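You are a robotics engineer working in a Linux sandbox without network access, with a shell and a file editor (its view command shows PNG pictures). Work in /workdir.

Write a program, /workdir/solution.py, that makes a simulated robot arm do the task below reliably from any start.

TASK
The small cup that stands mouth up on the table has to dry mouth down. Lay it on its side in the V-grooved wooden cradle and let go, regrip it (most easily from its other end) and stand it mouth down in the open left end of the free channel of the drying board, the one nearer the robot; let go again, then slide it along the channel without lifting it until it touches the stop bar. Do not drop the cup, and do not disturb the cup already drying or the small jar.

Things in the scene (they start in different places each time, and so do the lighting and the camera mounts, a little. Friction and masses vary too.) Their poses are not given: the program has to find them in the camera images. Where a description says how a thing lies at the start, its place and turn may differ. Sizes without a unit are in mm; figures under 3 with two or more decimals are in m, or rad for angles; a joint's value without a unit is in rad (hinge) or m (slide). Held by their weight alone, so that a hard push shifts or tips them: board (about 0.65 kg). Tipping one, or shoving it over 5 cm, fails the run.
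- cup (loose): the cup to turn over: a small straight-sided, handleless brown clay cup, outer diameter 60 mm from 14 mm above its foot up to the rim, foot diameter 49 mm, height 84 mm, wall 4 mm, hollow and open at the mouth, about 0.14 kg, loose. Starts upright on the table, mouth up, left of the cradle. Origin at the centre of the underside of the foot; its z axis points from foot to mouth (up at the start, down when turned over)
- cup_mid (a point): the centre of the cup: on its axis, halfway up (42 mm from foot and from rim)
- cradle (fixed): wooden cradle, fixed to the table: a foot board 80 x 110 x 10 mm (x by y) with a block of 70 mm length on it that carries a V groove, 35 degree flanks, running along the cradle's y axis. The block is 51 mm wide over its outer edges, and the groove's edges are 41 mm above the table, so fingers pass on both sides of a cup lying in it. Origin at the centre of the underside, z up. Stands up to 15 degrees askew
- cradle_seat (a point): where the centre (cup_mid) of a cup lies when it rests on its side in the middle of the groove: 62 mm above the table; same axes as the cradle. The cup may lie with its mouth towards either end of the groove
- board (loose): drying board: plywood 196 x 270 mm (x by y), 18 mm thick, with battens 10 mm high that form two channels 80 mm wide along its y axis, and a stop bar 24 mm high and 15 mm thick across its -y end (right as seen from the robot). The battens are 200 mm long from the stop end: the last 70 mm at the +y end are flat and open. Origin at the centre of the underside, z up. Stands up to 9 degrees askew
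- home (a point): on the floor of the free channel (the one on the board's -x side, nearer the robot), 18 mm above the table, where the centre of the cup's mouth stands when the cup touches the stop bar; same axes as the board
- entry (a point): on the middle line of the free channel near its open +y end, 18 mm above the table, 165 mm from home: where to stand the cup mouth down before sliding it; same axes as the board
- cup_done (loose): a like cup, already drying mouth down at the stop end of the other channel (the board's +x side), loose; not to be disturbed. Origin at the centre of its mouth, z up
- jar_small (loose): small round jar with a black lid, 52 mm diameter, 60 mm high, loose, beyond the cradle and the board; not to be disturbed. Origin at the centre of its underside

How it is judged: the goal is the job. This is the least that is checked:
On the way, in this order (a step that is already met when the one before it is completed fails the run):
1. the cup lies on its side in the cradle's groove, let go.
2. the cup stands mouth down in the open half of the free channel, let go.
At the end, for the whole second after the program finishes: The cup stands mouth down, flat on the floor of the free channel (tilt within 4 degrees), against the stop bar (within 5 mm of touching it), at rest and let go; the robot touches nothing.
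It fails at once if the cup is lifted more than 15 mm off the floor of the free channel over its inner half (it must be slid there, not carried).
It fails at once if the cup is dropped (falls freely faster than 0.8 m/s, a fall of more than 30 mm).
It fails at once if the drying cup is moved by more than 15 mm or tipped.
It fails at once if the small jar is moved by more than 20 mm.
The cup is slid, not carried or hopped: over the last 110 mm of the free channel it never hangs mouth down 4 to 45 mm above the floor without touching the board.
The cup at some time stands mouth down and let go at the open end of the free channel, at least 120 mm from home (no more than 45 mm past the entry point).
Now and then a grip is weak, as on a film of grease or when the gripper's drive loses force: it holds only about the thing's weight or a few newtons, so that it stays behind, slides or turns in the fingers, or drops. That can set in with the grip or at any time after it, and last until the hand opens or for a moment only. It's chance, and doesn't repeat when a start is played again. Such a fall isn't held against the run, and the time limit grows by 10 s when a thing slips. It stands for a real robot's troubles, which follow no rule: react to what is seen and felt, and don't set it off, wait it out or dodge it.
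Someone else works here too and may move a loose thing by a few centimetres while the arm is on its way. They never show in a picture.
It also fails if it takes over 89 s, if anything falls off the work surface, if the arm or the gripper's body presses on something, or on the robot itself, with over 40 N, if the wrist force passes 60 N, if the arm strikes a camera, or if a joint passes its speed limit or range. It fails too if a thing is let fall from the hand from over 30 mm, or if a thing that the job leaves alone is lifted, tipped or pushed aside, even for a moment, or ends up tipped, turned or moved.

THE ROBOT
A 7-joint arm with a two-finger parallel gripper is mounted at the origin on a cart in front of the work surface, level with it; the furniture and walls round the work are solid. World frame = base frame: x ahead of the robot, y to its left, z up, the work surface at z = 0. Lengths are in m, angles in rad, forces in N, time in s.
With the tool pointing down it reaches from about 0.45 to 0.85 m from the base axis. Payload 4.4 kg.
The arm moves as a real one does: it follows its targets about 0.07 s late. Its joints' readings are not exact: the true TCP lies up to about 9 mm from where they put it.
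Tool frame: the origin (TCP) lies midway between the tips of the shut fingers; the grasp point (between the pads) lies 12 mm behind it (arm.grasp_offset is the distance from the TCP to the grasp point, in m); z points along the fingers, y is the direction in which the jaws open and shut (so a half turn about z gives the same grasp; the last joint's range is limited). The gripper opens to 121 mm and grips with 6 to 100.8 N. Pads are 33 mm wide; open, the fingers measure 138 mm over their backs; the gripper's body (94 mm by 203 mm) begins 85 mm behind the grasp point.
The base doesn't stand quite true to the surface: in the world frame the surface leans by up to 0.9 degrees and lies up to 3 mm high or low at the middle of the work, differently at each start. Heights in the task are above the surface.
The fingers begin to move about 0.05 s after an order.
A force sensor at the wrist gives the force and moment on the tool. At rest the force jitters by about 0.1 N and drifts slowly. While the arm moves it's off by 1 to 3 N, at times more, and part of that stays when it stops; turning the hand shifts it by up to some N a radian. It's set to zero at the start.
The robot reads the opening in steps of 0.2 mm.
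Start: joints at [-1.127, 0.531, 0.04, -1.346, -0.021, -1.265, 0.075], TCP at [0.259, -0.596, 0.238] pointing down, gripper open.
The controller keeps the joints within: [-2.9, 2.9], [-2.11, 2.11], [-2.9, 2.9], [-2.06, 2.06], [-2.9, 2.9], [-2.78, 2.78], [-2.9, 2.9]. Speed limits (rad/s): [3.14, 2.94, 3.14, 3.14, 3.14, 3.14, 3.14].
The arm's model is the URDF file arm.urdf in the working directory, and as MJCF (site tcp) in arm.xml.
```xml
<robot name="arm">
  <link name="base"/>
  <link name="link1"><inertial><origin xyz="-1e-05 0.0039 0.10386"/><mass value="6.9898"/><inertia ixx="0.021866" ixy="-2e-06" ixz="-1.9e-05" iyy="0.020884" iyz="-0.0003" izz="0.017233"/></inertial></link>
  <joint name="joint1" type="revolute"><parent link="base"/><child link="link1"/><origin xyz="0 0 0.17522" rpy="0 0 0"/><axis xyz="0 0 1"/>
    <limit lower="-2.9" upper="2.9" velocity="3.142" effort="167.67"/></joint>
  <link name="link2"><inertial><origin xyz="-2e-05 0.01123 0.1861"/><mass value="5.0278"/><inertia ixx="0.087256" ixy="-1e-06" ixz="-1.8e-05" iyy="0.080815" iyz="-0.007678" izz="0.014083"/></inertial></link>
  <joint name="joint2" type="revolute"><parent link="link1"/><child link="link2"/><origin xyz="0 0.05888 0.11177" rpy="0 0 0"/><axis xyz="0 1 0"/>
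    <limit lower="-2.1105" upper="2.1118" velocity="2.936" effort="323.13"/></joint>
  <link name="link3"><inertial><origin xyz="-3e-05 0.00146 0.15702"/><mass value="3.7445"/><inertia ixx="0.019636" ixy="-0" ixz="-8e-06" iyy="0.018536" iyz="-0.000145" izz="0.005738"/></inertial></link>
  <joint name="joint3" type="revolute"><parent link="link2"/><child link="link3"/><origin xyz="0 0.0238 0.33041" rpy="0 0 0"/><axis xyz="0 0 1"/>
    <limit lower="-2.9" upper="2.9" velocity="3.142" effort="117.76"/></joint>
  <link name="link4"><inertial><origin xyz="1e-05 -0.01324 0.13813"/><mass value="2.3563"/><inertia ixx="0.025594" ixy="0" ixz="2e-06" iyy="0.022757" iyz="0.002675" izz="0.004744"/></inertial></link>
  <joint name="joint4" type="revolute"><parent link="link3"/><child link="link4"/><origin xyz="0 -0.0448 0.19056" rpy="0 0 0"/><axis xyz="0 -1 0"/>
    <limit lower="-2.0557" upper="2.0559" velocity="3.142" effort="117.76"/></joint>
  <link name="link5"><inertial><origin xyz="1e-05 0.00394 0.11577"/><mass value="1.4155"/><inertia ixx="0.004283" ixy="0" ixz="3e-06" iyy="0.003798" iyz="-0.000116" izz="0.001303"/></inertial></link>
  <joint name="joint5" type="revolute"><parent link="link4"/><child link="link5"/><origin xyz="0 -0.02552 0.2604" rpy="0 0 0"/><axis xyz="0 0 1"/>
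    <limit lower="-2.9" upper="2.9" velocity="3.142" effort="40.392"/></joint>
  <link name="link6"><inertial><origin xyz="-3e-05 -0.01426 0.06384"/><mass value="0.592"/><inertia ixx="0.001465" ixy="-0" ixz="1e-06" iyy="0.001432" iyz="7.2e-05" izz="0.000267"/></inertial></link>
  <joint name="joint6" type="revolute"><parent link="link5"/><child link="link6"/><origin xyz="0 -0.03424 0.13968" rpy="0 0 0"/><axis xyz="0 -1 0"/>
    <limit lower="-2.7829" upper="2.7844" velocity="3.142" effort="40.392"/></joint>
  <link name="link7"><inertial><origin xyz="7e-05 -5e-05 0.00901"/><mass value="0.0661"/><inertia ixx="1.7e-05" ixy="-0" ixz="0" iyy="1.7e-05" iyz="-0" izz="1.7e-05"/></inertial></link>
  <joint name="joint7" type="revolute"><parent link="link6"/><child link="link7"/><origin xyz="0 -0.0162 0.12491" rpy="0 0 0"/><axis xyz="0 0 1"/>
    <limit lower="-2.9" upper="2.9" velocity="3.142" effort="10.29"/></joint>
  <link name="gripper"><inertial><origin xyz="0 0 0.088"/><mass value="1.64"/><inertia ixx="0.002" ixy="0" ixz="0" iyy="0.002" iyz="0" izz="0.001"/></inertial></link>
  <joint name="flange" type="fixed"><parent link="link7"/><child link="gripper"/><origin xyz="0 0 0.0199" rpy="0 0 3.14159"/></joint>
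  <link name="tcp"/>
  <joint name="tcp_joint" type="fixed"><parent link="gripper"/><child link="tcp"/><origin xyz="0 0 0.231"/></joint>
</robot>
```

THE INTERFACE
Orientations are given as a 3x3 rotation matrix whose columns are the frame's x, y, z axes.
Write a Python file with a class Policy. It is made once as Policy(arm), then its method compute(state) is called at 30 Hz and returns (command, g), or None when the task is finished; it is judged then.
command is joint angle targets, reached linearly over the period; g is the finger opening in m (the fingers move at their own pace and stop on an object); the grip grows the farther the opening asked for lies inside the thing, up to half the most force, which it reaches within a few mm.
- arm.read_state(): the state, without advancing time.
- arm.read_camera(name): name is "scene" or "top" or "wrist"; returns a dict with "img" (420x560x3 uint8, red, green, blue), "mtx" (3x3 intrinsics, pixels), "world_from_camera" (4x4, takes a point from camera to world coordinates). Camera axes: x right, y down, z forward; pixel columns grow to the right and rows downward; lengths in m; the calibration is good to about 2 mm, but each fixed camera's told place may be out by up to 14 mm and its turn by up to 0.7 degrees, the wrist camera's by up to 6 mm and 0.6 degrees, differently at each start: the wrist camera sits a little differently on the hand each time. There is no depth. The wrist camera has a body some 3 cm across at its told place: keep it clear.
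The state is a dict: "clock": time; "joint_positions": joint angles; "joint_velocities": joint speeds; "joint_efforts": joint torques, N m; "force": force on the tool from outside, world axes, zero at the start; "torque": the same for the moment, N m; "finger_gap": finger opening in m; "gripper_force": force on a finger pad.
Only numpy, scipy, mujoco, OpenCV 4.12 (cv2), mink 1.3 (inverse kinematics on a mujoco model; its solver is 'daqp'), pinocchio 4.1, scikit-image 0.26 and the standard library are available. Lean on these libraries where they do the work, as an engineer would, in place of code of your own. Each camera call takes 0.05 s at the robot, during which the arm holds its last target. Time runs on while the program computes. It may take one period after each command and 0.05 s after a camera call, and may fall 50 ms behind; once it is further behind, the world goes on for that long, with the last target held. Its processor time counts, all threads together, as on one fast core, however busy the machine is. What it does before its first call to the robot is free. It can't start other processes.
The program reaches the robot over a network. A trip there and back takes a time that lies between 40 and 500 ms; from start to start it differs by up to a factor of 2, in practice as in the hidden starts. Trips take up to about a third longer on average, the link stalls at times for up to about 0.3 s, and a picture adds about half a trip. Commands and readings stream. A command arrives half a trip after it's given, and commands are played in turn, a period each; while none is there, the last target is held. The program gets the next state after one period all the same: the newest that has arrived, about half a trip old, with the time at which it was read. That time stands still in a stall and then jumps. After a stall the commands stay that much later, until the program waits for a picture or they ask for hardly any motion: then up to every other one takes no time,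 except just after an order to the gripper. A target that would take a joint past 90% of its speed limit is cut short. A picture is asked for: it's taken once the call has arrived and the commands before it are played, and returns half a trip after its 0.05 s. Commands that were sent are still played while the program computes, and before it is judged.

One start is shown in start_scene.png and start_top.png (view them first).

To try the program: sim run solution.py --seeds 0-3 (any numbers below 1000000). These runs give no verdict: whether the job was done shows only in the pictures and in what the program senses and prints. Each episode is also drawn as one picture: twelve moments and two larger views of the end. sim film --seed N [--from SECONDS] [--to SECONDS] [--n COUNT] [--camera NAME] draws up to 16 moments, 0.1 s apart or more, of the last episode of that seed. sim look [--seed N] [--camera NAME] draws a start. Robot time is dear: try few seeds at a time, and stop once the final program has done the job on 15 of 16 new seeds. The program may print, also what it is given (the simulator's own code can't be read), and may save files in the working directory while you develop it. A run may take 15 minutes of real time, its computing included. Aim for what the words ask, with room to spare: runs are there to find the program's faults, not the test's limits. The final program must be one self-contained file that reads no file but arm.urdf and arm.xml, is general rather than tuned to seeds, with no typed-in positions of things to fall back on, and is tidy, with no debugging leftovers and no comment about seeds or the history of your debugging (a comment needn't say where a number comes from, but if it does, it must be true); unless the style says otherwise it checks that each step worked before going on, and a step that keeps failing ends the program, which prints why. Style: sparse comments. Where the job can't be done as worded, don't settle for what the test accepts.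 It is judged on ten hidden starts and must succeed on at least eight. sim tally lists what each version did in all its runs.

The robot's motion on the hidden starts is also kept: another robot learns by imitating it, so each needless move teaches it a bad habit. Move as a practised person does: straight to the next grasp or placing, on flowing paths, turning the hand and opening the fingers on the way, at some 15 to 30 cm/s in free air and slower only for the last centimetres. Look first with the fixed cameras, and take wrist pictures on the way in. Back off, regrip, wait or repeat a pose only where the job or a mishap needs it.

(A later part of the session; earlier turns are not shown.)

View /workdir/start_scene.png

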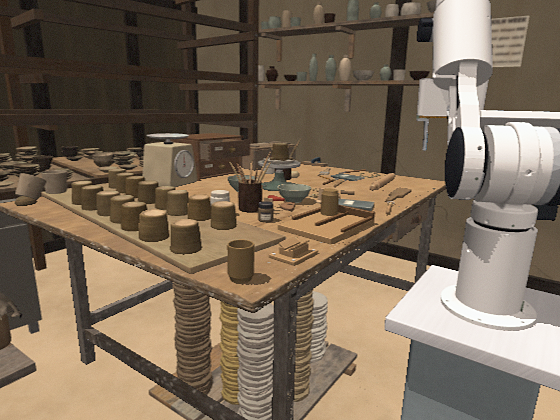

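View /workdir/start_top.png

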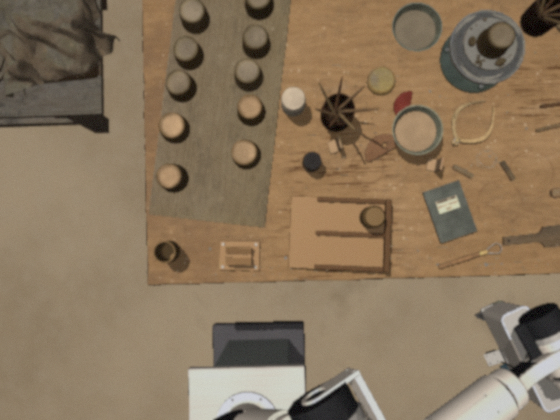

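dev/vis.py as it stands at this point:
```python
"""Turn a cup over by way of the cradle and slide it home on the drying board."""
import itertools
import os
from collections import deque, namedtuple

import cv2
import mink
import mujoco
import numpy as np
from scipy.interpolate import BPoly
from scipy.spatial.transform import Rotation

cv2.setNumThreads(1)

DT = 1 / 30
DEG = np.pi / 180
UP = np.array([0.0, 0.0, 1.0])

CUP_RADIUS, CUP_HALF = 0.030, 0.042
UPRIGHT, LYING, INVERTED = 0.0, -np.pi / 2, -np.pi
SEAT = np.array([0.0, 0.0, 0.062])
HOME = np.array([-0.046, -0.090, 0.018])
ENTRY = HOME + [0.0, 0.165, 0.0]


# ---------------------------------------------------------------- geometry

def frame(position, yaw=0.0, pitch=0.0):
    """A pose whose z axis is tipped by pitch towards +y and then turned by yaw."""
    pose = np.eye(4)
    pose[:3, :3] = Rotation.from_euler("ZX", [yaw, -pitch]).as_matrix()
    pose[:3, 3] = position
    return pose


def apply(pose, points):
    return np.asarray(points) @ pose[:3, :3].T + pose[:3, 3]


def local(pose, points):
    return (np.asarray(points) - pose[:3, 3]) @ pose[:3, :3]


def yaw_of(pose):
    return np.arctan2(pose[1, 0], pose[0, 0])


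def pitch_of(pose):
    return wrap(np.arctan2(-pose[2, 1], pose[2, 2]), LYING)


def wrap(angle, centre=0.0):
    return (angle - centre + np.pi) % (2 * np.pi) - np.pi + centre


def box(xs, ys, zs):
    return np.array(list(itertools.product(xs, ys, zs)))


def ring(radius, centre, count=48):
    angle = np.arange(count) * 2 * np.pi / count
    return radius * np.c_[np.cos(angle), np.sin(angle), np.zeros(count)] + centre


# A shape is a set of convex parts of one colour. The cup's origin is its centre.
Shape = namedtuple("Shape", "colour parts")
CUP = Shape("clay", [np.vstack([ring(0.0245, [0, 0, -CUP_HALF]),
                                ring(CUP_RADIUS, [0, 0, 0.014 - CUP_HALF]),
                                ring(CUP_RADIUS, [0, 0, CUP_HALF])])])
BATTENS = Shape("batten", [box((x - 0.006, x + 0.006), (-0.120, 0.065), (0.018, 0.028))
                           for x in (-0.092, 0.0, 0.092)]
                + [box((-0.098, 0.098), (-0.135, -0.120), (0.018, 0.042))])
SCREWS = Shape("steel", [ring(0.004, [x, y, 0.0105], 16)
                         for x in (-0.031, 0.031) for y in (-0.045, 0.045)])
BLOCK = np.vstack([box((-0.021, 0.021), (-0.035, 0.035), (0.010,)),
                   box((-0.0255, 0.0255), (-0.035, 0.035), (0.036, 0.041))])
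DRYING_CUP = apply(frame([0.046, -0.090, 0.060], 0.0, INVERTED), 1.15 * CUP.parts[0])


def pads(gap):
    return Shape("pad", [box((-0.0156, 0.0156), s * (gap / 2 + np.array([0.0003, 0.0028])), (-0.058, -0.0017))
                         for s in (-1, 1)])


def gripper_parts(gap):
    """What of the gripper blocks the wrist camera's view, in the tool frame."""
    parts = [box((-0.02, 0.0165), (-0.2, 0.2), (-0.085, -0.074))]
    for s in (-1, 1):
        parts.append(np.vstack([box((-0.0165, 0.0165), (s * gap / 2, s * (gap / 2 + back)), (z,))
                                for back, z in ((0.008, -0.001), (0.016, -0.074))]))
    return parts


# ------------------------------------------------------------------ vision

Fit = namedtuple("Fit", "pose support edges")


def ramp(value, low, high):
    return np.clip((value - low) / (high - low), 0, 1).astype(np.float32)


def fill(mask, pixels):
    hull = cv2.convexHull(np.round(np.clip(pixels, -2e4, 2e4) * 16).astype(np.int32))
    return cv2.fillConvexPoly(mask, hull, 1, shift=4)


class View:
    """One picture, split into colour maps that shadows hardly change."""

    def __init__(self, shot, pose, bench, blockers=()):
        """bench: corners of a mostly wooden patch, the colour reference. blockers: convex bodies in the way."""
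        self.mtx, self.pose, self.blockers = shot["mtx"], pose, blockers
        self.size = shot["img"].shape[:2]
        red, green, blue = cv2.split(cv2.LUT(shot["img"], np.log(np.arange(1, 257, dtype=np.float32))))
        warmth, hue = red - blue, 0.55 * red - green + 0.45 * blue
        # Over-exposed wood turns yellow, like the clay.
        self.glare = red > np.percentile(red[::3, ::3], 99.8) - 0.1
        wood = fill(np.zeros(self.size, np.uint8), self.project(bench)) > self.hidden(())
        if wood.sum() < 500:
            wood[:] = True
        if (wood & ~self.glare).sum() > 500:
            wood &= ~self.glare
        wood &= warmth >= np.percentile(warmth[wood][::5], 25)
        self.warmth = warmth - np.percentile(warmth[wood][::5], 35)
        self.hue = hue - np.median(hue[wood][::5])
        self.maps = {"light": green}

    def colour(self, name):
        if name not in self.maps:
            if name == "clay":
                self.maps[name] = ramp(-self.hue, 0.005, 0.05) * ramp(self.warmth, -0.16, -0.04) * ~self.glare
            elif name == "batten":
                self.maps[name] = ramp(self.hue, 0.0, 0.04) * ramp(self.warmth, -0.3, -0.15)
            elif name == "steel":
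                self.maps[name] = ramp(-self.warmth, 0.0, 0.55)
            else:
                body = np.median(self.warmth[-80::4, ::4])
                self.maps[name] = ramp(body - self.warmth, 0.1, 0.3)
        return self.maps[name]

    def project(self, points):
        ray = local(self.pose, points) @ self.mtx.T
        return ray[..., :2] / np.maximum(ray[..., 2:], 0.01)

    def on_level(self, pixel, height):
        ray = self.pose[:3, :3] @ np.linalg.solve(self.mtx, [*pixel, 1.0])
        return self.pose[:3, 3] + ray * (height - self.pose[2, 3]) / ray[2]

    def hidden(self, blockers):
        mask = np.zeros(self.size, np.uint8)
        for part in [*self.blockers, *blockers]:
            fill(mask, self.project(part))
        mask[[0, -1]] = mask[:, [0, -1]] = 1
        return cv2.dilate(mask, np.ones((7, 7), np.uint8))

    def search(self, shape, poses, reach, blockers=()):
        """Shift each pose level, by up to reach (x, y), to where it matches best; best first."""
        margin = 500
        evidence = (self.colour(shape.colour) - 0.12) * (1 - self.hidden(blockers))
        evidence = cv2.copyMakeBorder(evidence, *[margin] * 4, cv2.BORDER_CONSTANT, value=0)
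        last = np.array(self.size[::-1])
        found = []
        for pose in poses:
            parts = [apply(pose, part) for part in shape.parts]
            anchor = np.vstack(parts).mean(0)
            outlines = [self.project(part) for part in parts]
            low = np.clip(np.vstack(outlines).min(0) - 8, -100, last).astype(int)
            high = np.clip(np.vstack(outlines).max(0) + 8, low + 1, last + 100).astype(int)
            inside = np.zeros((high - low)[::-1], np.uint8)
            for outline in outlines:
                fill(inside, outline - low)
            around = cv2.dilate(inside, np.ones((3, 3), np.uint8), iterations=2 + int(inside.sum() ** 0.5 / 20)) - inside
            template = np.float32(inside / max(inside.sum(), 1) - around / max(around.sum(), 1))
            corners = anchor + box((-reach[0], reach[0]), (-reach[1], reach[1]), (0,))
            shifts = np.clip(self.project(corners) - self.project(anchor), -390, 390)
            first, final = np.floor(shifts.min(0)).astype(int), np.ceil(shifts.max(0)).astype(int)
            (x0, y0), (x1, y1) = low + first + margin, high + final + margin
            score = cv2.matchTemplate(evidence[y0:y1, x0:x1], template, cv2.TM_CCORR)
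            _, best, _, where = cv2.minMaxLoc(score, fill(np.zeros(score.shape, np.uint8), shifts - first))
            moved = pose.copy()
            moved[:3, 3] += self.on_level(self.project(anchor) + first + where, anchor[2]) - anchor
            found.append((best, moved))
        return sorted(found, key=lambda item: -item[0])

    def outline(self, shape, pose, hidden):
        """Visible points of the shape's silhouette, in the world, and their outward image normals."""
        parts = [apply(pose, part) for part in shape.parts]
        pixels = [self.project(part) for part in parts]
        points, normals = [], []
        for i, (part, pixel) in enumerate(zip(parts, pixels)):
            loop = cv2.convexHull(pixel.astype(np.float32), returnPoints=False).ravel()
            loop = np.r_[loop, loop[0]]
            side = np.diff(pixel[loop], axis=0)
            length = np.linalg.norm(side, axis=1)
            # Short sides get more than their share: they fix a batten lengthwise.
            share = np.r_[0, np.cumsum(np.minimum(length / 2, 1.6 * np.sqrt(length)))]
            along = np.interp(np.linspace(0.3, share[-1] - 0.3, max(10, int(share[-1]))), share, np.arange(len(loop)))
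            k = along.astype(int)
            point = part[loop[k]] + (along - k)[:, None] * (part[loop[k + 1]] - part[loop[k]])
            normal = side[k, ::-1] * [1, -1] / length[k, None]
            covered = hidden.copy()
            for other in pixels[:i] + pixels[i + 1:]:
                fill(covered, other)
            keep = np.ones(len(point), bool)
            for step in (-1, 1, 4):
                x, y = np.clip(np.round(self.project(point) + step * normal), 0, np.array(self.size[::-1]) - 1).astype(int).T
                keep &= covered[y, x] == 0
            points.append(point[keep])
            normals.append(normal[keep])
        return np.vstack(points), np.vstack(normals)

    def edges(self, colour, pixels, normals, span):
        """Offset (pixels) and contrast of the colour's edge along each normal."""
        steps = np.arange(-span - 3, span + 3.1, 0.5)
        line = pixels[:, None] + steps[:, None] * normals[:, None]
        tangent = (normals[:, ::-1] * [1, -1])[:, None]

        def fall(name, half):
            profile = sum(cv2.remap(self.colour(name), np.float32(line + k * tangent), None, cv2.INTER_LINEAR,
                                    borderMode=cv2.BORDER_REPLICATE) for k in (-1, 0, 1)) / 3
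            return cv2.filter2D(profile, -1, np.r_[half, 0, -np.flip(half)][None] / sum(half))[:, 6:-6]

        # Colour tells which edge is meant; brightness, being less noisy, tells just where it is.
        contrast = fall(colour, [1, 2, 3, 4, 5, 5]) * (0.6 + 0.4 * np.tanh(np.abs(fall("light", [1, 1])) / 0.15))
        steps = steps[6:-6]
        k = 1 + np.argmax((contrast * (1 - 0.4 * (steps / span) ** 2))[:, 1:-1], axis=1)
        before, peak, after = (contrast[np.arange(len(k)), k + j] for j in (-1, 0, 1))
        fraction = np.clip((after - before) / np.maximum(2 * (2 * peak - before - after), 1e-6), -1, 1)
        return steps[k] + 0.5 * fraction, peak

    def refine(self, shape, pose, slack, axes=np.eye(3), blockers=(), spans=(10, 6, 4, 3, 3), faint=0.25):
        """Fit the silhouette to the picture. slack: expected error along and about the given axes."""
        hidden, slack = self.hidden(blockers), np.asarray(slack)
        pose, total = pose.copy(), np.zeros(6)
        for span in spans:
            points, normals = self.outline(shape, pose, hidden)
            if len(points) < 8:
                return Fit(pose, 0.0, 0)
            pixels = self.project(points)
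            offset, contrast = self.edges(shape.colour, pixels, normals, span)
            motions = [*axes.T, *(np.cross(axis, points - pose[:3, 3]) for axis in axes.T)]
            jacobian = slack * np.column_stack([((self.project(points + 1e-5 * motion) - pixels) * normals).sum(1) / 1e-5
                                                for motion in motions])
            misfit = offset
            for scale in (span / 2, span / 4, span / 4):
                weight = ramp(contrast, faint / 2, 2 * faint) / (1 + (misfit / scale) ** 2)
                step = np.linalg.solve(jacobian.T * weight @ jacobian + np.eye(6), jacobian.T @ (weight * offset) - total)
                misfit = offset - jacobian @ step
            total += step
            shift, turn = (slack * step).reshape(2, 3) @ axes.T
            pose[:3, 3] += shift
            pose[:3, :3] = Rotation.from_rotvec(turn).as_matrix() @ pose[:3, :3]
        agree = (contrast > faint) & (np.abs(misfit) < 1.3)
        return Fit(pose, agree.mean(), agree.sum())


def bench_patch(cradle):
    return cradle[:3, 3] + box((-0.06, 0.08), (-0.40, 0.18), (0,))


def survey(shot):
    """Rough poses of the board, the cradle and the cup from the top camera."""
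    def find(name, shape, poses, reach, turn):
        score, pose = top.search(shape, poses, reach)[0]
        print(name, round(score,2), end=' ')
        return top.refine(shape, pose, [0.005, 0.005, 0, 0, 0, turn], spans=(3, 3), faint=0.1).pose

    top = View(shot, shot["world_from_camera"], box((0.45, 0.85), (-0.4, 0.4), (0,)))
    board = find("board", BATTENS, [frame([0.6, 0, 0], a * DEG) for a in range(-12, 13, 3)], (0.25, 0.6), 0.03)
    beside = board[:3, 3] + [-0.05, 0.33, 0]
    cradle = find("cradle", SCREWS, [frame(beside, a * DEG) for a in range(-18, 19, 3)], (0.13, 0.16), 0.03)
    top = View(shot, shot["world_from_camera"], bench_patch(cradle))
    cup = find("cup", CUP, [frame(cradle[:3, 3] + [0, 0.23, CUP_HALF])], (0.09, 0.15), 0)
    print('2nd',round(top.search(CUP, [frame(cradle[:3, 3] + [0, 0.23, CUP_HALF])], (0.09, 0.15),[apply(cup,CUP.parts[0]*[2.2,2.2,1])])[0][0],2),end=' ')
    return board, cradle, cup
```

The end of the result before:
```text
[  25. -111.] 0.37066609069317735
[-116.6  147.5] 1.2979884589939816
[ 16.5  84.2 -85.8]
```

```bash
cd /workdir; ls dev; sed -n 75,135p dev/vis.py; sed -n '/^def bench_patch/,$p' dev/vis.py
```

```text
a.py
b.py
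c.py
d.py
e11.png
e3.png
explore.py
grab.log
grab.py
reach.py
s.png
t.png
t1.py
t2.py
t3.py
t4.py
vis.py
w.png
w2.png
BLOCK = np.vstack([box((-0.021, 0.021), (-0.035, 0.035), (0.010,)),
                   box((-0.0255, 0.0255), (-0.035, 0.035), (0.036, 0.041))])
DRYING_CUP = apply(frame([0.046, -0.090, 0.060], 0.0, INVERTED), 1.15 * CUP.parts[0])


def pads(gap):
    return Shape("pad", [box((-0.0156, 0.0156), s * (gap / 2 + np.array([0.0003, 0.0028])), (-0.058, -0.0017))
                         for s in (-1, 1)])


def gripper_parts(gap):
    """What of the gripper blocks the wrist camera's view, in the tool frame."""
    parts = [box((-0.02, 0.0165), (-0.2, 0.2), (-0.085, -0.074))]
    for s in (-1, 1):
        parts.append(np.vstack([box((-0.0165, 0.0165), (s * gap / 2, s * (gap / 2 + back)), (z,))
                                for back, z in ((0.008, -0.001), (0.016, -0.074))]))
    return parts


# ------------------------------------------------------------------ vision

Fit = namedtuple("Fit", "pose support edges")


def ramp(value, low, high):
    return np.clip((value - low) / (high - low), 0, 1).astype(np.float32)


def fill(mask, pixels):
    hull = cv2.convexHull(np.round(np.clip(pixels, -2e4, 2e4) * 16).astype(np.int32))
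    return cv2.fillConvexPoly(mask, hull, 1, shift=4)


class View:
    """One picture, split into colour maps that shadows hardly change."""

    def __init__(self, shot, pose, bench, blockers=()):
        """bench: corners of a mostly wooden patch, the colour reference. blockers: convex bodies in the way."""
        self.mtx, self.pose, self.blockers = shot["mtx"], pose, blockers
        self.size = shot["img"].shape[:2]
        red, green, blue = cv2.split(cv2.LUT(shot["img"], np.log(np.arange(1, 257, dtype=np.float32))))
        warmth, hue = red - blue, 0.55 * red - green + 0.45 * blue
        # Over-exposed wood turns yellow, like the clay.
        self.glare = red > np.percentile(red[::3, ::3], 99.8) - 0.1
        wood = fill(np.zeros(self.size, np.uint8), self.project(bench)) > self.hidden(())
        if wood.sum() < 500:
            wood[:] = True
        if (wood & ~self.glare).sum() > 500:
            wood &= ~self.glare
        wood &= warmth >= np.percentile(warmth[wood][::5], 25)
        self.warmth = warmth - np.percentile(warmth[wood][::5], 35)
        self.hue = hue - np.median(hue[wood][::5])
        self.maps = {"light": green}

    def colour(self, name):
        if name not in self.maps:
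            if name == "clay":
                self.maps[name] = ramp(-self.hue, 0.005, 0.05) * ramp(self.warmth, -0.16, -0.04) * ~self.glare
            elif name == "batten":
                self.maps[name] = ramp(self.hue, 0.0, 0.04) * ramp(self.warmth, -0.3, -0.15)
            elif name == "steel":
def bench_patch(cradle):
    return cradle[:3, 3] + box((-0.06, 0.08), (-0.40, 0.18), (0,))


def survey(shot):
    """Rough poses of the board, the cradle and the cup from the top camera."""
    def find(name, shape, poses, reach, turn):
        score, pose = top.search(shape, poses, reach)[0]
        print(name, round(score,2), end=' ')
        return top.refine(shape, pose, [0.005, 0.005, 0, 0, 0, turn], spans=(3, 3), faint=0.1).pose

    top = View(shot, shot["world_from_camera"], box((0.45, 0.85), (-0.4, 0.4), (0,)))
    board = find("board", BATTENS, [frame([0.6, 0, 0], a * DEG) for a in range(-12, 13, 3)], (0.25, 0.6), 0.03)
    beside = board[:3, 3] + [-0.05, 0.33, 0]
    cradle = find("cradle", SCREWS, [frame(beside, a * DEG) for a in range(-18, 19, 3)], (0.13, 0.16), 0.03)
    top = View(shot, shot["world_from_camera"], bench_patch(cradle))
    cup = find("cup", CUP, [frame(cradle[:3, 3] + [0, 0.23, CUP_HALF])], (0.09, 0.15), 0)
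    print('2nd',round(top.search(CUP, [frame(cradle[:3, 3] + [0, 0.23, CUP_HALF])], (0.09, 0.15),[apply(cup,CUP.parts[0]*[2.2,2.2,1])])[0][0],2),end=' ')
    return board, cradle, cup
```

```bash
cd /workdir; python - <<'E'
s=open('dev/vis.py').read()
a=s.index('    parts = [box((-0.02, 0.0165)');b=s.index('# ------------------------------------------------------------------ vision')
s=s[:a]+'''    parts = [box((-0.1, 0.025), (-0.2, 0.2), (-0.111,))]
    for s in (-1, 1):
        parts.append(np.vstack([box((-0.0165, 0.0165), (s * gap / 2, s * (gap / 2 + back)), (z,))
                                for back, z in ((0.008, -0.001), (0.024, -0.086))]))
        parts.append(box((-0.0165, 0.0165), (s * gap / 2, s * (gap / 2 + 0.06)), (-0.086,)))
    return parts


def hand_frame(hand):
    """hand is (x, y, z, yaw, roll, tilt) of the grasp point; the frame's x spans the jaws, z points to the wrist."""
    pose = frame(hand[:3])
    pose[:3, :3] = Rotation.from_euler("ZYX", hand[3:] * [1, 1, -1]).as_matrix()
    return pose


def hand_with(point, target, yaw, roll, tilt):
    """The hand pose that puts a point given in the hand's frame at target."""
    hand = np.r_[target, yaw, roll, tilt]
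    return shifted(hand, -hand_frame(hand)[:3, :3] @ point)


def shifted(hand, offset):
    return hand + np.r_[offset, 0, 0, 0]


'''+s[b:]
s=s.replace('''ENTRY = HOME + [0.0, 0.165, 0.0]
''','''ENTRY = HOME + [0.0, 0.165, 0.0]

WIDE, OPEN, GRIP, FORK = 0.121, 0.092, 0.050, 0.032
CRUISE, CREEP, ACCELERATION = 0.28, 0.018, 0.8
PUSH_TILT, PUSH_HEIGHT = 15 * DEG, 0.022
FINGERTIP_EDGE = np.array([0.0, -0.0165, -0.0115])
MISHAPS_ALLOWED = 4


class Mishap(Exception):
    """A step did not work; the cup has to be found again."""


class Failure(Exception):
    """The job cannot go on."""
''')
s=s[:s.index('def survey(')]+'''def survey(shot):
    """Rough poses of the board, the cradle and the cup from the top camera."""
    def find(name, shape, poses, reach, turn):
        score, pose = top.search(shape, poses, reach)[0]
        if score < 0.07:
            raise Failure(f"the top camera does not show the {name}")
        return top.refine(shape, pose, [0.005, 0.005, 0, 0, 0, turn], spans=(3, 3), faint=0.1).pose

    top = View(shot, shot["world_from_camera"], box((0.45, 0.85), (-0.4, 0.4), (0,)))
    board = find("board", BATTENS, [frame([0.6, 0, 0], a * DEG) for a in range(-12, 13, 3)], (0.25, 0.6), 0.03)
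    beside = board[:3, 3] + [-0.05, 0.33, 0]
    cradle = find("cradle", SCREWS, [frame(beside, a * DEG) for a in range(-18, 19, 3)], (0.13, 0.16), 0.03)
    top = View(shot, shot["world_from_camera"], bench_patch(cradle))
    cup = find("cup", CUP, [frame(cradle[:3, 3] + [0, 0.23, CUP_HALF])], (0.09, 0.15), 0)
    return board, cradle, cup


# ------------------------------------------------------------------ motion

class Kinematics:
    ELBOW_STOP = 2.04

    def __init__(self, grasp_offset):
        path = "arm.xml" if os.path.exists("arm.xml") else os.path.join(os.path.dirname(__file__), "arm.xml")
        model = mujoco.MjModel.from_xml_path(path)
        model.jnt_range += [0.04, -0.04]
        model.jnt_range[3] = -self.ELBOW_STOP, self.ELBOW_STOP
        self.config = mink.Configuration(model)
        self.limits = [mink.ConfigurationLimit(model, gain=0.3),
                       mink.VelocityLimit(model, {f"joint{i}": 2.4 for i in range(1, 8)})]
        self.reach = mink.FrameTask("tcp", "site", position_cost=1.0, orientation_cost=0.3, lm_damping=1e-3)
        self.swivel = mink.PostureTask(model, cost=0.01 * np.eye(7)[2], gain=0.3)
        self.tool_in_hand = np.array([[0, -1, 0, 0], [-1, 0, 0, 0], [0, 0, -1, -grasp_offset], [0, 0, 0, 1]])

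    def tool(self, joints):
        self.config.update(joints)
        return self.config.get_transform_frame_to_world("tcp", "site").as_matrix()

    def hand(self, joints):
        pose = self.tool(joints) @ np.linalg.inv(self.tool_in_hand)
        return np.r_[pose[:3, 3], Rotation.from_matrix(pose[:3, :3]).as_euler("ZYX") * [1, 1, -1]]

    def solve(self, joints, hand, swivel, duration=DT, steps=2):
        self.config.update(joints)
        self.reach.set_target(mink.SE3.from_matrix(hand_frame(hand) @ self.tool_in_hand))
        self.swivel.set_target(np.r_[joints[:2], swivel, joints[3:]])
        for _ in range(steps):
            velocity = mink.solve_ik(self.config, [self.reach, self.swivel], duration / steps, "daqp",
                                     damping=1e-5, limits=self.limits)
            self.config.integrate_inplace(velocity, duration / steps)
        return self.config.q.copy()

    def stance(self, joints, cradle):
        """The least elbow swivel and hand roll that keep the elbow off its stop over the cradle."""
        seat, yaw = apply(cradle, SEAT), yaw_of(cradle)
        for swivel, roll in ((-0.6, 0), (-0.8, 0), (-0.9, 6 * DEG), (-1.0, 10 * DEG), (-1.15, 12 * DEG)):
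            bend = 0.0
            for share in (0.25, 0.6, 1.0):
                joints = self.solve(joints, np.r_[seat, yaw, share * roll, (share - 0.5) * np.pi / 2], swivel, 1.5, 12)
                bend = max(bend, abs(joints[3]))
            if bend < self.ELBOW_STOP - 0.06:
                break
        return swivel, roll


def trajectory(points, speed, start_speed=0.0, end_speed=0.0):
    """One pose per period along the Bezier curve of the given hand poses."""
    curve = BPoly(np.array(points)[:, None], [0, 1])
    u = np.linspace(0, 1, 300)
    stride = np.linalg.norm(np.diff(curve(u), axis=0) * [1, 1, 1, 0.15, 0.22, 0.22], axis=1) + 1e-9
    gone = np.r_[0, np.cumsum(stride)]
    pace = np.sqrt(np.minimum(start_speed ** 2 + 2 * ACCELERATION * gone,
                              end_speed ** 2 + 2 * ACCELERATION * (gone[-1] - gone))).clip(max=speed)
    time = np.r_[0, np.cumsum(2 * stride / (pace[1:] + pace[:-1]))]
    return curve(np.interp(np.linspace(0, time[-1], int(np.ceil(time[-1] / DT)) + 1)[1:], time, u))


# --------------------------------------------------------------------- job

class Policy:
    def __init__(self, arm):
        self.arm = arm
        self.kinematics = Kinematics(arm.grasp_offset)
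        self.history = deque(maxlen=12)
        self.opening = WIDE
        self.held = None
        self.laid = self.entered = False
        self.script = self.run()

    def compute(self, state):
        self.state = state
        self.history.append(state)
        return next(self.script, None)

    def run(self):
        try:
            self.prepare()
            for attempt in range(MISHAPS_ALLOWED + 1):
                try:
                    if attempt:
                        yield from self.recover()
                    yield from self.work()
                    print("done: the cup stands mouth down at the stop bar")
                    return
                except Mishap as mishap:
                    print(f"{self.state['clock']:.1f} s: {mishap}")
            raise Failure("too many mishaps")
        except Failure as failure:
            print(f"giving up: {failure}")

    def prepare(self):
        self.joints = np.array(self.state["joint_positions"])
        self.hand = self.kinematics.hand(self.joints)
        self.swivel = self.joints[2]
        self.board, self.cradle, self.cup = survey(self.arm.read_camera("top"))
        self.swivel_goal, self.roll = self.kinematics.stance(self.joints, self.cradle)
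        self.anchored = False

        # The pads show where the wrist camera really sits on the hand.
        shot = self.arm.read_camera("wrist")
        self.told_mount = np.linalg.inv(self.kinematics.tool(self.joints)) @ shot["world_from_camera"]
        view = View(shot, self.told_mount, box((-0.5, 0.5), (-0.5, 0.5), (0.3,)))
        fit = view.refine(pads(self.state["finger_gap"]), np.eye(4), [0.003] * 3 + [0.004] * 3)
        self.mount = np.linalg.inv(fit.pose) @ self.told_mount if fit.support > 0.5 else self.told_mount

    def work(self):
        while not self.ready_to_slide():
            turned = self.in_cradle() and self.cup[:3, 2] @ self.cradle[:3, 1] < 0
            if turned or (self.laid and self.cup[2, 2] < -0.9):
                yield from self.pick(INVERTED)
                yield from self.place(self.at_entry, self.see_board)
            else:
                yield from self.pick(LYING)
                yield from self.place(self.at_seat, self.see_cradle)
        yield from self.slide()

    def at_seat(self):
        return frame(apply(self.cradle, SEAT), yaw_of(self.cradle), LYING)

    def at_entry(self):
        return frame(apply(self.board, ENTRY + CUP_HALF * UP), yaw_of(self.board), INVERTED)

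    def in_cradle(self):
        offset = np.abs(local(self.cradle, self.cup[:3, 3]) - SEAT)
        return all(offset < [0.009, 0.03, 0.011]) and abs(self.cup[:3, 2] @ self.cradle[:3, 1]) > 0.97

    def from_home(self):
        return local(self.board, self.cup[:3, 3]) - HOME - CUP_HALF * UP

    def ready_to_slide(self):
        across, along, _ = self.from_home()
        return (self.laid and self.cup[2, 2] < -0.98 and abs(across) < 0.013
                and (-0.01 if self.entered else 0.13) < along < 0.2)

    # Looking

    def look(self):
        shot = self.arm.read_camera("wrist")
        self.state = self.arm.read_state()
        tool = shot["world_from_camera"] @ np.linalg.inv(self.told_mount)
        blockers = [apply(tool, part) for part in gripper_parts(self.state["finger_gap"])]
        return View(shot, tool @ self.mount, bench_patch(self.cradle), blockers)

    def cup_body(self):
        return apply(self.cup, CUP.parts[0])

    def see_cradle(self, view):
        reach = 0.012 if self.anchored else 0.04
        _, pose = view.search(SCREWS, [self.cradle], (reach, reach), [self.cup_body()])[0]
        fit = view.refine(SCREWS, pose, [0.006, 0.006, 0.005, 0, 0, 0.015], spans=(5, 3, 3),
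                          blockers=[self.cup_body(), apply(pose, BLOCK)])
        if fit.edges < 14 or fit.support < 0.6:
            return False
        if not self.anchored:
            # The top camera's error is much the same at the board.
            self.board[:2, 3] += (fit.pose - self.cradle)[:2, 3]
            self.anchored = True
        self.cradle = fit.pose
        return True

    def see_board(self, view):
        def fit_from(pose):
            return view.refine(BATTENS, pose, [0.01, 0.01, 0.005, 0.004, 0.004, 0.02],
                               blockers=[self.cup_body(), apply(pose, DRYING_CUP)])

        centre, yaw = self.board[:3, 3], yaw_of(self.board)
        fit = fit_from(frame(centre, yaw))
        turns = (0,) if fit.support > 0.45 else range(-12, 13, 4)
        _, pose = view.search(BATTENS, [frame(centre, yaw + a * DEG) if a else fit.pose for a in turns],
                              (0.045, 0.045), [self.cup_body()])[0]
        if np.abs(pose - fit.pose).max() > 0.008:
            moved = fit_from(pose)
            if moved.support > fit.support + 0.06:
                fit = moved
        if fit.edges < 30 or fit.support < 0.3:
            return False
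        self.board = fit.pose
        return True

    def see_cup(self, view, reach=0.05):
        """Update the pose of the resting cup, which may have been moved a little."""
        standing = abs(self.cup[2, 2]) > 0.98
        slack = [0.01, 0.01, 0.005, 0, 0, 0 if standing else 0.1]
        blockers = [apply(self.board, DRYING_CUP)]
        _, pose = view.search(CUP, [self.cup], (reach, reach), blockers)[0]
        fit = view.refine(CUP, pose, slack, blockers=blockers)
        if fit.support < 0.7:
            fit = max(fit, view.refine(CUP, self.cup, slack, blockers=blockers), key=lambda f: f.edges)
        if fit.edges < 25 or fit.support < 0.5:
            raise Mishap("the cup is not where it was expected")
        self.cup = fit.pose
        self.laid = self.laid or self.in_cradle()

    def see_held_cup(self, view):
        """Update how the cup sits between the pads; it may have slid or turned."""
        def fit_from(pose):
            return view.refine(CUP, pose, [0.001, 0.004, 0.004, 0.04, 0, 0], axes=hand[:3, :3])

        hand = view.pose @ np.linalg.inv(self.kinematics.tool_in_hand @ self.mount)
        fit = fit_from(hand @ self.held)
        if fit.support < 0.75:
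            guesses = [hand @ self.held @ frame([0, 0, 0], 0, a * DEG) for a in range(-105, 106, 15)]
            for _, pose in view.search(CUP, guesses, (0.002, 0.05))[:5]:
                other = fit_from(fit_from(pose).pose)
                if other.edges > 40 and other.support > fit.support + 0.05:
                    fit = other
        if fit.support > 0.45:
            held = np.linalg.inv(hand) @ fit.pose
            # The grasp itself tells the angle better than the picture does, unless the cup has turned.
            turn = wrap(pitch_of(held) - pitch_of(self.held))
            self.held = frame(held[:3, 3], 0, pitch_of(self.held) + turn * (abs(turn) > 2.5 * DEG))
        self.cup = hand @ self.held

    # Moving

    def command(self, hand):
        self.hand = hand
        self.joints = self.kinematics.solve(self.joints, hand, self.swivel)
        yield self.joints, self.opening
        if self.held is not None and self.state["finger_gap"] < GRIP + 0.003:
            self.cup, self.held = hand_frame(self.hand) @ self.held, None
            raise Mishap("the cup slipped out of the fingers")

    def glide(self, *points, speed=CRUISE, end_speed=0.0):
        path = trajectory([self.hand, *points], speed, end_speed=end_speed)
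        swivels = self.swivel + (self.swivel_goal - self.swivel) * np.sin(np.linspace(0, np.pi / 2, len(path))) ** 2
        limit = np.linalg.norm(self.state["force"]) + 15
        for i, (hand, self.swivel) in enumerate(zip(path, swivels)):
            yield from self.command(hand)
            if np.linalg.norm(self.state["force"]) > limit:
                for back in trajectory([hand, path[max(i - 12, 0)]], speed):
                    yield from self.command(back)
                raise Mishap("the hand bumped into something")

    def creep(self, direction, distance, push_back):
        """Go on slowly until something pushes back; tell whether it did."""
        start, gone = self.hand, 0.0
        for _ in range(int(distance / CREEP / DT) + 8):
            resistance = [-state["force"] @ direction for state in self.history]
            if min(resistance[-2:]) - np.median(resistance[:-5]) > push_back:
                reached = self.kinematics.hand(self.state["joint_positions"])
                yield from self.command(shifted(start, direction * min(gone, (reached - start)[:3] @ direction)))
                return True
            if self.state["clock"] > self.history[-3]["clock"]:
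                gone = min(gone + CREEP * DT, distance)
            yield from self.command(shifted(start, direction * gone))
        return False

    def fingers(self, opening, done):
        self.opening = opening
        deadline = self.state["clock"] + 2.0
        while not done() and self.state["clock"] < deadline:
            yield from self.command(self.hand)

    def gripping(self):
        now, before = self.state, self.history[-3]
        return (now["finger_gap"] < 2 * CUP_RADIUS + 0.004 and now["clock"] > before["clock"]
                and abs(now["finger_gap"] - before["finger_gap"]) < 0.0005)

    def release(self):
        self.held = None
        yield from self.fingers(OPEN, lambda: self.state["finger_gap"] > 2 * CUP_RADIUS + 0.006)

    # Steps

    def grasp_for(self, goal_pitch):
        """A grasp across the cup that shares the coming turn evenly about the upright hand."""
        axis, centre, roll = self.cup[:3, 2], self.cup[:3, 3], 0.0
        if abs(axis[2]) > 0.98:
            yaw, pitch = 0.0, UPRIGHT if axis[2] > 0 else INVERTED
        else:
            yaw, pitch = wrap(np.arctan2(axis[0], -axis[1]), np.pi / 2), -np.arccos(axis[2])
        if self.in_cradle():
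            roll = self.roll * np.cos(yaw)
            centre = centre + 0.02 * abs(roll) * UP
        return np.r_[centre - 0.003 * axis, yaw, roll, (pitch - goal_pitch) / 2]

    def pick(self, goal_pitch):
        grasp = self.grasp_for(goal_pitch)
        if np.linalg.norm((grasp - self.hand)[:3]) < 0.04:
            yield from self.glide(shifted((self.hand + grasp) / 2, 0.02 * UP), grasp)
        else:
            hover = shifted(grasp, 0.075 * hand_frame(grasp)[:3, 2] + 0.035 * UP)
            yield from self.glide(shifted(0.25 * self.hand + 0.75 * hover, 0.05 * UP), hover)
            view = self.look()
            self.see_cup(view, reach=0.075)
            if not self.anchored:
                self.see_cradle(view)
            grasp = self.grasp_for(goal_pitch)
            yield from self.glide(shifted(grasp, 0.06 * hand_frame(grasp)[:3, 2] + 0.02 * UP), grasp, speed=0.2)
        for _ in range(3):
            view = self.look()
            self.see_cup(view)
            if goal_pitch == INVERTED:
                self.see_board(view)
            grasp = self.grasp_for(goal_pitch)
            if all(np.abs(local(hand_frame(self.hand), grasp[:3])) < [0.004, 0.009, 0.009]):
                break
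            yield from self.glide(grasp, speed=0.12)
        yield from self.fingers(GRIP, self.gripping)
        if abs(self.state["finger_gap"] - 2 * CUP_RADIUS) > 0.005:
            raise Mishap("the fingers did not close across the cup")
        held = np.linalg.inv(hand_frame(self.hand)) @ self.cup
        self.held = frame(held[:3, 3] * [0, 1, 1], 0, np.arctan2(held[1, 2], held[2, 2]))
        self.origin = frame(self.cup[:3, 3], self.hand[3], self.hand[5] + pitch_of(self.held))

    def hand_for(self, cup):
        tilt = wrap(pitch_of(cup) - pitch_of(self.held))
        if abs(tilt) > 65 * DEG:
            raise Mishap("the cup turned in the fingers")
        return hand_with(self.held[:3, 3], cup[:3, 3], wrap(yaw_of(cup), np.pi / 2), 0.0, tilt)

    def place(self, goal, see_support):
        hover = shifted(self.hand_for(goal()), 0.03 * UP)
        rise = max(hover[2] + 0.045 - self.hand[2], 0.02)
        yield from self.glide(shifted(self.hand, rise * UP), shifted(hover, 0.03 * UP), hover)
        for _ in range(3):
            view = self.look()
            self.see_held_cup(view)
            seen = see_support(view)
            down = self.hand_for(goal())
            if seen and abs(down[5] - self.hand[5]) < 8 * DEG:
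                break
            yield from self.glide(shifted(down, 0.03 * UP), speed=0.15)
        else:
            raise Mishap("the cup could not be lined up with its place")
        yield from self.glide(shifted(down, 0.02 * UP), shifted(down, 0.005 * UP), speed=0.1, end_speed=CREEP)
        if not (yield from self.creep(-UP, 0.016, 2.5)):
            # A weak grip lets the cup slide instead of pushing back.
            self.see_held_cup(self.look())
            if self.cup[2, 3] > goal()[2, 3] + 0.004:
                raise Mishap("the cup did not touch down")
        self.cup = goal()
        yield from self.release()

    def behind(self, spot, roll):
        """The hand pose whose half-shut fingertips touch a cup standing at spot on the board."""
        lead = np.sqrt(CUP_RADIUS ** 2 - (FORK / 2) ** 2)
        touch = apply(self.board, [spot[0], spot[1] + lead, HOME[2] + PUSH_HEIGHT])
        return hand_with(FINGERTIP_EDGE, touch, yaw_of(self.board), roll, PUSH_TILT)

    def slide(self):
        start = self.behind(local(self.board, self.cup[:3, 3]) + [0, 0.014, 0], self.roll)
        yield from self.glide(shifted((self.hand + start) / 2, 0.02 * UP), start)
        for _ in range(4):
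            view = self.look()
            self.see_cup(view)
            if not self.see_board(view) or not self.ready_to_slide():
                raise Mishap("the cup does not stand in the free channel")
            self.entered = True
            if self.from_home()[1] < 0.003:
                return
            spot, ahead = local(self.board, self.cup[:3, 3]), -self.board[:3, 1]
            touch, home = self.behind(spot, self.hand[4]), self.behind(HOME, 0.0)
            across, along, high = self.board[:3, :3].T @ (self.hand - touch)[:3]
            if along < 0.006 or abs(across) > 0.008 or abs(high) > 0.012:
                yield from self.glide(shifted(touch, -0.012 * ahead), speed=0.12)
            yield from self.fingers(FORK, lambda: self.state["finger_gap"] < FORK + 0.012)
            yield from self.glide(touch, shifted(home, -0.007 * ahead), speed=0.12, end_speed=CREEP)
            yield from self.creep(ahead, 0.009, 1.5)
            yield from self.glide(shifted(self.hand, -0.015 * ahead), shifted(self.hand, 0.02 * (UP - ahead)), speed=0.15)
        raise Failure("the cup does not reach the stop bar")

    def recover(self):
        """Put the cup back if it is still in the hand; otherwise rise and look for it."""
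        if self.held is not None:
            yield from self.place(lambda: self.origin, lambda view: True)
            return
        self.opening = OPEN
        for spot in (self.cup[:3, 3], self.cradle[:3, 3] + [0, 0.1, 0], apply(self.board, ENTRY)):
            lookout = np.r_[self.cradle[0, 3] + 0.03, spot[1] + 0.06, 0.2, 0, 0, 15 * DEG]
            yield from self.glide(shifted(self.hand, max(0.2 - self.hand[2], 0) * UP), lookout)
            previous = None
            for _ in range(6):
                cup = self.find_cup(self.look(), lookout[:3] - [0, 0.08, 0.2])
                if cup is None:
                    break
                if previous is not None and np.linalg.norm((cup - previous)[:2, 3]) < 0.004:
                    self.cup = cup
                    return
                previous = cup
        raise Failure("the cup is nowhere to be seen")

    def find_cup(self, view, around):
        """The cup in whatever way it came to rest."""
        blockers = [apply(self.board, DRYING_CUP)]
        guesses = [frame(around + (CUP_HALF + 0.009) * UP, 0, pitch) for pitch in (UPRIGHT, INVERTED)]
        found = view.search(CUP, guesses, (0.13, 0.22), blockers)
        fits = [view.refine(CUP, pose, [0.02, 0.02, 0.01, 0, 0, 0], blockers=blockers) for _, pose in found]
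        guesses = [frame(around + 0.045 * UP, a * DEG, LYING) for a in range(0, 180, 15)]
        for _, pose in view.search(CUP, guesses, (0.13, 0.22), blockers)[:3]:
            for flip in (0, np.pi):
                start = frame(pose[:3, 3], yaw_of(pose) + flip, LYING)
                fits.append(view.refine(CUP, start, [0.02, 0.02, 0.02, 0.05, 0.05, 0.2], blockers=blockers))
        best = max(fits, key=lambda fit: fit.support * (fit.edges > 25))
        return best.pose if best.support > 0.55 else None
'''
open('solution.py','w').write(s)
E
cat > dev/hook.py <<'E'

import pickle as _pk, time as _tm
_P=Policy; _LOG={'pics':[],'st':[],'fits':[]}
_ref=View.refine
def _refine(self,shape,pose,*a,**k):
    f=_ref(self,shape,pose,*a,**k)
    _LOG['fits'].append((len(_LOG['pics'])-1,shape.colour,tuple(shape),pose,tuple(f),self.pose,list(self.blockers)+list(k.get('blockers',()))))
    return f
View.refine=_refine
class _Arm:
    def __init__(s,a): s.a=a; s.grasp_offset=a.grasp_offset; s.read_state=a.read_state
    def read_camera(s,n):
        c=s.a.read_camera(n);d=dict(c);d['st']=s.a.read_state();d['name']=n;d['belief']={k:np.copy(v) if isinstance(v,np.ndarray) else v for k,v in vars(s.p).items() if k in('cup','board','cradle','held','mount','told_mount','anchored','hand')};_LOG['pics'].append(d);return c
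class Policy(_P):
    def __init__(s,arm): super().__init__(_Arm(arm)); s.arm.p=s
    def creep(s,d,*a):
        h=s.hand;r=yield from super().creep(d,*a);print('creep t=%.1f'%s.state['clock'],r,'%.1f mm'%((s.hand-h)[:3]@d*1e3));return r
    def compute(s,st):
        try: r=super().compute(st)
        except Exception:
            import traceback;print(traceback.format_exc());r=None
        _LOG['st'].append((st,s.hand,s.joints,s.opening))
        if r is None:
            n='run_%06d'%(abs(_LOG['pics'][0]['world_from_camera'][0,3])*1e9%1e6)
            print(n,'stance',s.swivel_goal,round(s.roll,2),'from_home',(s.from_home()*1e3).round(1),'q4min %.3f'%min(x[2][3] for x in _LOG['st']))
            _pk.dump(_LOG,open('/workdir/data/%s.pkl'%n,'wb'))
        return r
E
cat > dev/run.sh <<'E'
#!/bin/bash
cd /workdir; cat solution.py dev/hook.py $2 > dev/logged.py; sim run dev/logged.py --seeds $1 > dev/last.log; grep -v -E "drawn|printed:" dev/last.log | sed 's/(forces smoothed.*limit)//'; cat dev/last.log >> dev/all.log
python - <<'P'
import re,os
for blk in re.split(r'\n(?=seed \d+:)',open('dev/last.log').read()):
    m=re.search(r'run_\d+',blk)
    if m: os.rename(f'data/{m[0]}.pkl','data/r%s.pkl'%re.match(r'seed (\d+)',blk)[1])
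P
E
cat > dev/show.py <<'E'
import sys,pickle;sys.path.insert(0,'.')
from solution import *
np.set_printoptions(precision=1,suppress=True,linewidth=170)
L=pickle.load(open(f'data/r{sys.argv[1]}.pkl','rb'));A=[]
for i,p in enumerate(L['pics']):
    I=p['img'][:320].copy();M=np.zeros_like(I)
    for k,col,sh,p0,f,vp,bl in L['fits']:
        if k!=i: continue
        print(i,'%.1f'%p['st']['clock'],col,f[0][:3,3]*1e3,'yaw %.1f pitch %.1f'%(yaw_of(f[0])/DEG,pitch_of(f[0])/DEG),'%.2f'%f[1],f[2])
        if i<2: continue
        v=View(p,vp,bench_patch(p['belief']['cradle']),bl[:5])
        M=(np.dstack([v.colour(c)[:320] for c in('batten','clay','steel')])*[255,255,120]).astype(np.uint8)
        for u in v.project(v.outline(Shape(*sh),f[0],v.hidden(bl))[0]).round().astype(int):
            if 0<=u[1]<320 and 0<=u[0]<560:I[u[1],u[0]]=(0,255,0) if col=='clay' else (0,255,255)
    if i>=2:A.append(np.hstack([I[:,50:500],M[:,50:500]]))
if len(sys.argv)>2: A=A[int(sys.argv[2]):int(sys.argv[3])]
if len(A)%2:A.append(A[0]*0)
cv2.imwrite('dev/w.png',np.vstack([np.hstack(A[i:i+2]) for i in range(0,len(A),2)])[...,::-1])
E
cat > dev/force.py <<'E'
import sys,pickle;sys.path.insert(0,'.')
from solution import *
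np.set_printoptions(precision=1,suppress=True,linewidth=170,floatmode='fixed')
K=Kinematics(.0115)
for st,h,q,g in pickle.load(open(f'data/r{sys.argv[1]}.pkl','rb'))['st'][::int(sys.argv[4]) if len(sys.argv)>4 else 1]:
    if float(sys.argv[2])<=st['clock']<=float(sys.argv[3]): print('%.2f'%st['clock'],h[:3]*1e3,K.hand(st['joint_positions'])[:3]*1e3,'%.0f'%(h[5]/DEG),st['force'],'%.0f %.1f %.1f'%(g*1e3,st['finger_gap']*1e3,st['gripper_force']))
E
cat > dev/dry.py <<'E'
import sys,pickle;sys.path.insert(0,'.')
from solution import *
np.set_printoptions(precision=2,suppress=True,linewidth=170)
class A:
    grasp_offset=.0115
    def read_camera(s,n): return s.d[n]
class P(Policy):
    def look(s): pass
    def see_cup(s,v,reach=0): s.laid=s.laid or s.in_cradle()
    def see_held_cup(s,v): s.cup=hand_frame(s.hand)@s.held
    see_board=see_cradle=lambda s,v:True
for sd in range(24):
    a=A();a.d=pickle.load(open(f'data/s{sd}.pkl','rb'));p=P(a);st=dict(a.d['st']);Q=[];E=[]
    while (r:=p.compute(st)):
        st=dict(st,clock=st['clock']+DT,joint_positions=r[0],finger_gap=.06 if r[1]==GRIP else r[1]);Q.append(r[0]);E.append(np.abs(p.kinematics.hand(r[0])-p.hand))
    Q=np.array(Q);print(sd,p.swivel_goal,'%.2f t%.1f'%(p.roll,st['clock']),'err %.4f'%np.max(E),'v %.2f a %.0f'%(np.abs(np.diff(Q,axis=0)).max()*30,np.abs(np.diff(Q,2,axis=0)).max()*900),Q.min(0),Q.max(0))
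E
chmod +x dev/run.sh; python dev/dry.py | grep -v done
```

```text
giving up: the cup does not reach the stop bar
0 -0.6 0.00 t29.5 err 0.0306 v 2.40 a 63 [-1.13  0.15 -1.41 -2.04 -0.33 -1.57  0.08] [ 1.21  1.07  0.04 -1.35  1.09 -0.57  2.31]
giving up: the cup does not reach the stop bar
1 -0.8 0.00 t29.4 err 0.0246 v 2.40 a 54 [-1.13  0.16 -1.34 -2.04 -0.25 -1.82  0.08] [ 1.24  1.19  0.04 -1.31  1.21 -0.6   2.14]
giving up: the cup does not reach the stop bar
2 -0.6 0.00 t29.5 err 0.0251 v 2.40 a 40 [-1.13  0.15 -1.33 -2.04 -0.36 -1.6   0.08] [ 1.17  1.09  0.04 -1.35  1.31 -0.59  2.3 ]
giving up: the cup does not reach the stop bar
3 -0.6 0.00 t29.8 err 0.0207 v 2.40 a 37 [-1.13  0.15 -1.25 -2.04 -0.37 -1.75  0.08] [ 1.16  1.13  0.04 -1.21  1.17 -0.6   2.29]
giving up: the cup does not reach the stop bar
4 -0.6 0.00 t29.5 err 0.0175 v 2.40 a 33 [-1.13  0.15 -1.2  -2.04 -0.39 -1.66  0.08] [ 1.14  1.1   0.04 -1.35  1.2  -0.57  2.3 ]
giving up: the cup does not reach the stop bar
5 -0.8 0.00 t29.3 err 0.0180 v 2.40 a 31 [-1.13  0.16 -1.25 -2.04 -0.29 -1.73  0.08] [ 1.21  1.19  0.04 -1.35  1.28 -0.61  2.12]
giving up: the cup does not reach the stop bar
6 -0.6 0.00 t29.3 err 0.0159 v 2.40 a 31 [-1.13  0.16 -1.16 -2.04 -0.4  -1.79  0.08] [ 1.09  1.15  0.04 -1.18  1.12 -0.5   2.27]
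giving up: the cup does not reach the stop bar
7 -0.8 0.00 t29.8 err 0.0185 v 2.40 a 46 [-1.13  0.15 -1.24 -2.04 -0.3  -1.82  0.08] [ 1.22  1.23  0.04 -1.26  1.14 -0.62  2.14]
giving up: the cup does not reach the stop bar
8 -0.6 0.00 t29.4 err 0.0191 v 2.40 a 31 [-1.13  0.16 -1.21 -2.04 -0.39 -1.6   0.08] [ 1.13  1.08  0.04 -1.35  1.16 -0.53  2.28]
giving up: the cup does not reach the stop bar
9 -0.6 0.00 t29.6 err 0.0219 v 2.40 a 35 [-1.13  0.15 -1.26 -2.04 -0.42 -1.64  0.08] [ 1.16  1.1   0.04 -1.35  1.02 -0.57  2.3 ]
giving up: the cup does not reach the stop bar
10 -0.9 0.10 t29.1 err 0.0192 v 2.40 a 44 [-1.13  0.17 -1.28 -2.04 -0.19 -1.86  0.07] [ 1.22  1.23  0.04 -1.31  1.16 -0.56  2.01]
giving up: the cup does not reach the stop bar
11 -0.6 0.00 t29.3 err 0.0311 v 2.40 a 44 [-1.13  0.16 -1.42 -2.04 -0.32 -1.78  0.08] [ 1.2   1.15  0.04 -1.17  1.15 -0.58  2.31]
giving up: the cup does not reach the stop bar
12 -0.6 0.00 t29.7 err 0.0221 v 2.40 a 50 [-1.13  0.15 -1.27 -2.04 -0.37 -1.68  0.08] [ 1.17  1.12  0.04 -1.34  1.19 -0.59  2.3 ]
giving up: the cup does not reach the stop bar
13 -0.8 0.00 t29.5 err 0.0177 v 2.40 a 31 [-1.13  0.16 -1.23 -2.04 -0.29 -1.84  0.08] [ 1.21  1.21  0.04 -1.24  1.36 -0.64  2.12]
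giving up: the cup does not reach the stop bar
14 -0.8 0.00 t29.7 err 0.0348 v 2.40 a 56 [-1.13  0.14 -1.55 -2.04 -0.18 -1.73  0.08] [ 1.31  1.2   0.04 -1.35  1.16 -0.64  2.19]
giving up: the cup does not reach the stop bar
15 -0.8 0.00 t29.6 err 0.0406 v 2.40 a 101 [-1.13  0.15 -1.7  -2.04 -0.14 -1.85  0.08] [ 1.35  1.21  0.04 -1.25  1.14 -0.55  2.19]
giving up: the cup does not reach the stop bar
16 -1.0 0.17 t29.8 err 0.0296 v 2.40 a 55 [-1.13  0.15 -1.48 -2.04 -0.15 -1.96  0.  ] [ 1.34  1.33  0.04 -1.24  1.16 -0.58  2.01]
giving up: the cup does not reach the stop bar
17 -0.9 0.10 t29.6 err 0.0412 v 2.40 a 107 [-1.13  0.15 -1.72 -2.04 -0.14 -1.86  0.07] [ 1.37  1.25  0.04 -1.34  1.23 -0.65  2.11]
giving up: the cup does not reach the stop bar
18 -0.6 0.00 t29.9 err 0.0219 v 2.40 a 44 [-1.13  0.14 -1.27 -2.04 -0.37 -1.76  0.08] [ 1.17  1.13  0.04 -1.25  1.07 -0.51  2.3 ]
giving up: the cup does not reach the stop bar
19 -0.6 0.00 t29.4 err 0.0183 v 2.40 a 34 [-1.13  0.16 -1.21 -2.04 -0.39 -1.68  0.08] [ 1.12  1.08  0.04 -1.35  1.08 -0.57  2.28]
giving up: the cup does not reach the stop bar
20 -1.0 0.17 t29.8 err 0.0127 v 2.40 a 39 [-1.13  0.16 -1.18 -2.04 -0.22 -1.97 -0.02] [ 1.25  1.35  0.04 -1.17  1.26 -0.54  1.97]
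giving up: the cup does not reach the stop bar
21 -0.6 0.00 t29.6 err 0.0335 v 2.40 a 45 [-1.13  0.14 -1.48 -2.04 -0.3  -1.72  0.08] [ 1.26  1.1   0.04 -1.29  1.27 -0.58  2.32]
giving up: the cup does not reach the stop bar
22 -0.6 0.00 t29.7 err 0.0363 v 2.40 a 57 [-1.13  0.14 -1.53 -2.04 -0.31 -1.59  0.08] [ 1.29  1.1   0.04 -1.35  1.07 -0.56  2.33]
giving up: the cup does not reach the stop bar
23 -0.6 0.00 t29.8 err 0.0241 v 2.40 a 39 [-1.13  0.14 -1.3  -2.04 -0.36 -1.65  0.08] [ 1.18  1.12  0.04 -1.32  1.23 -0.58  2.3 ]
```

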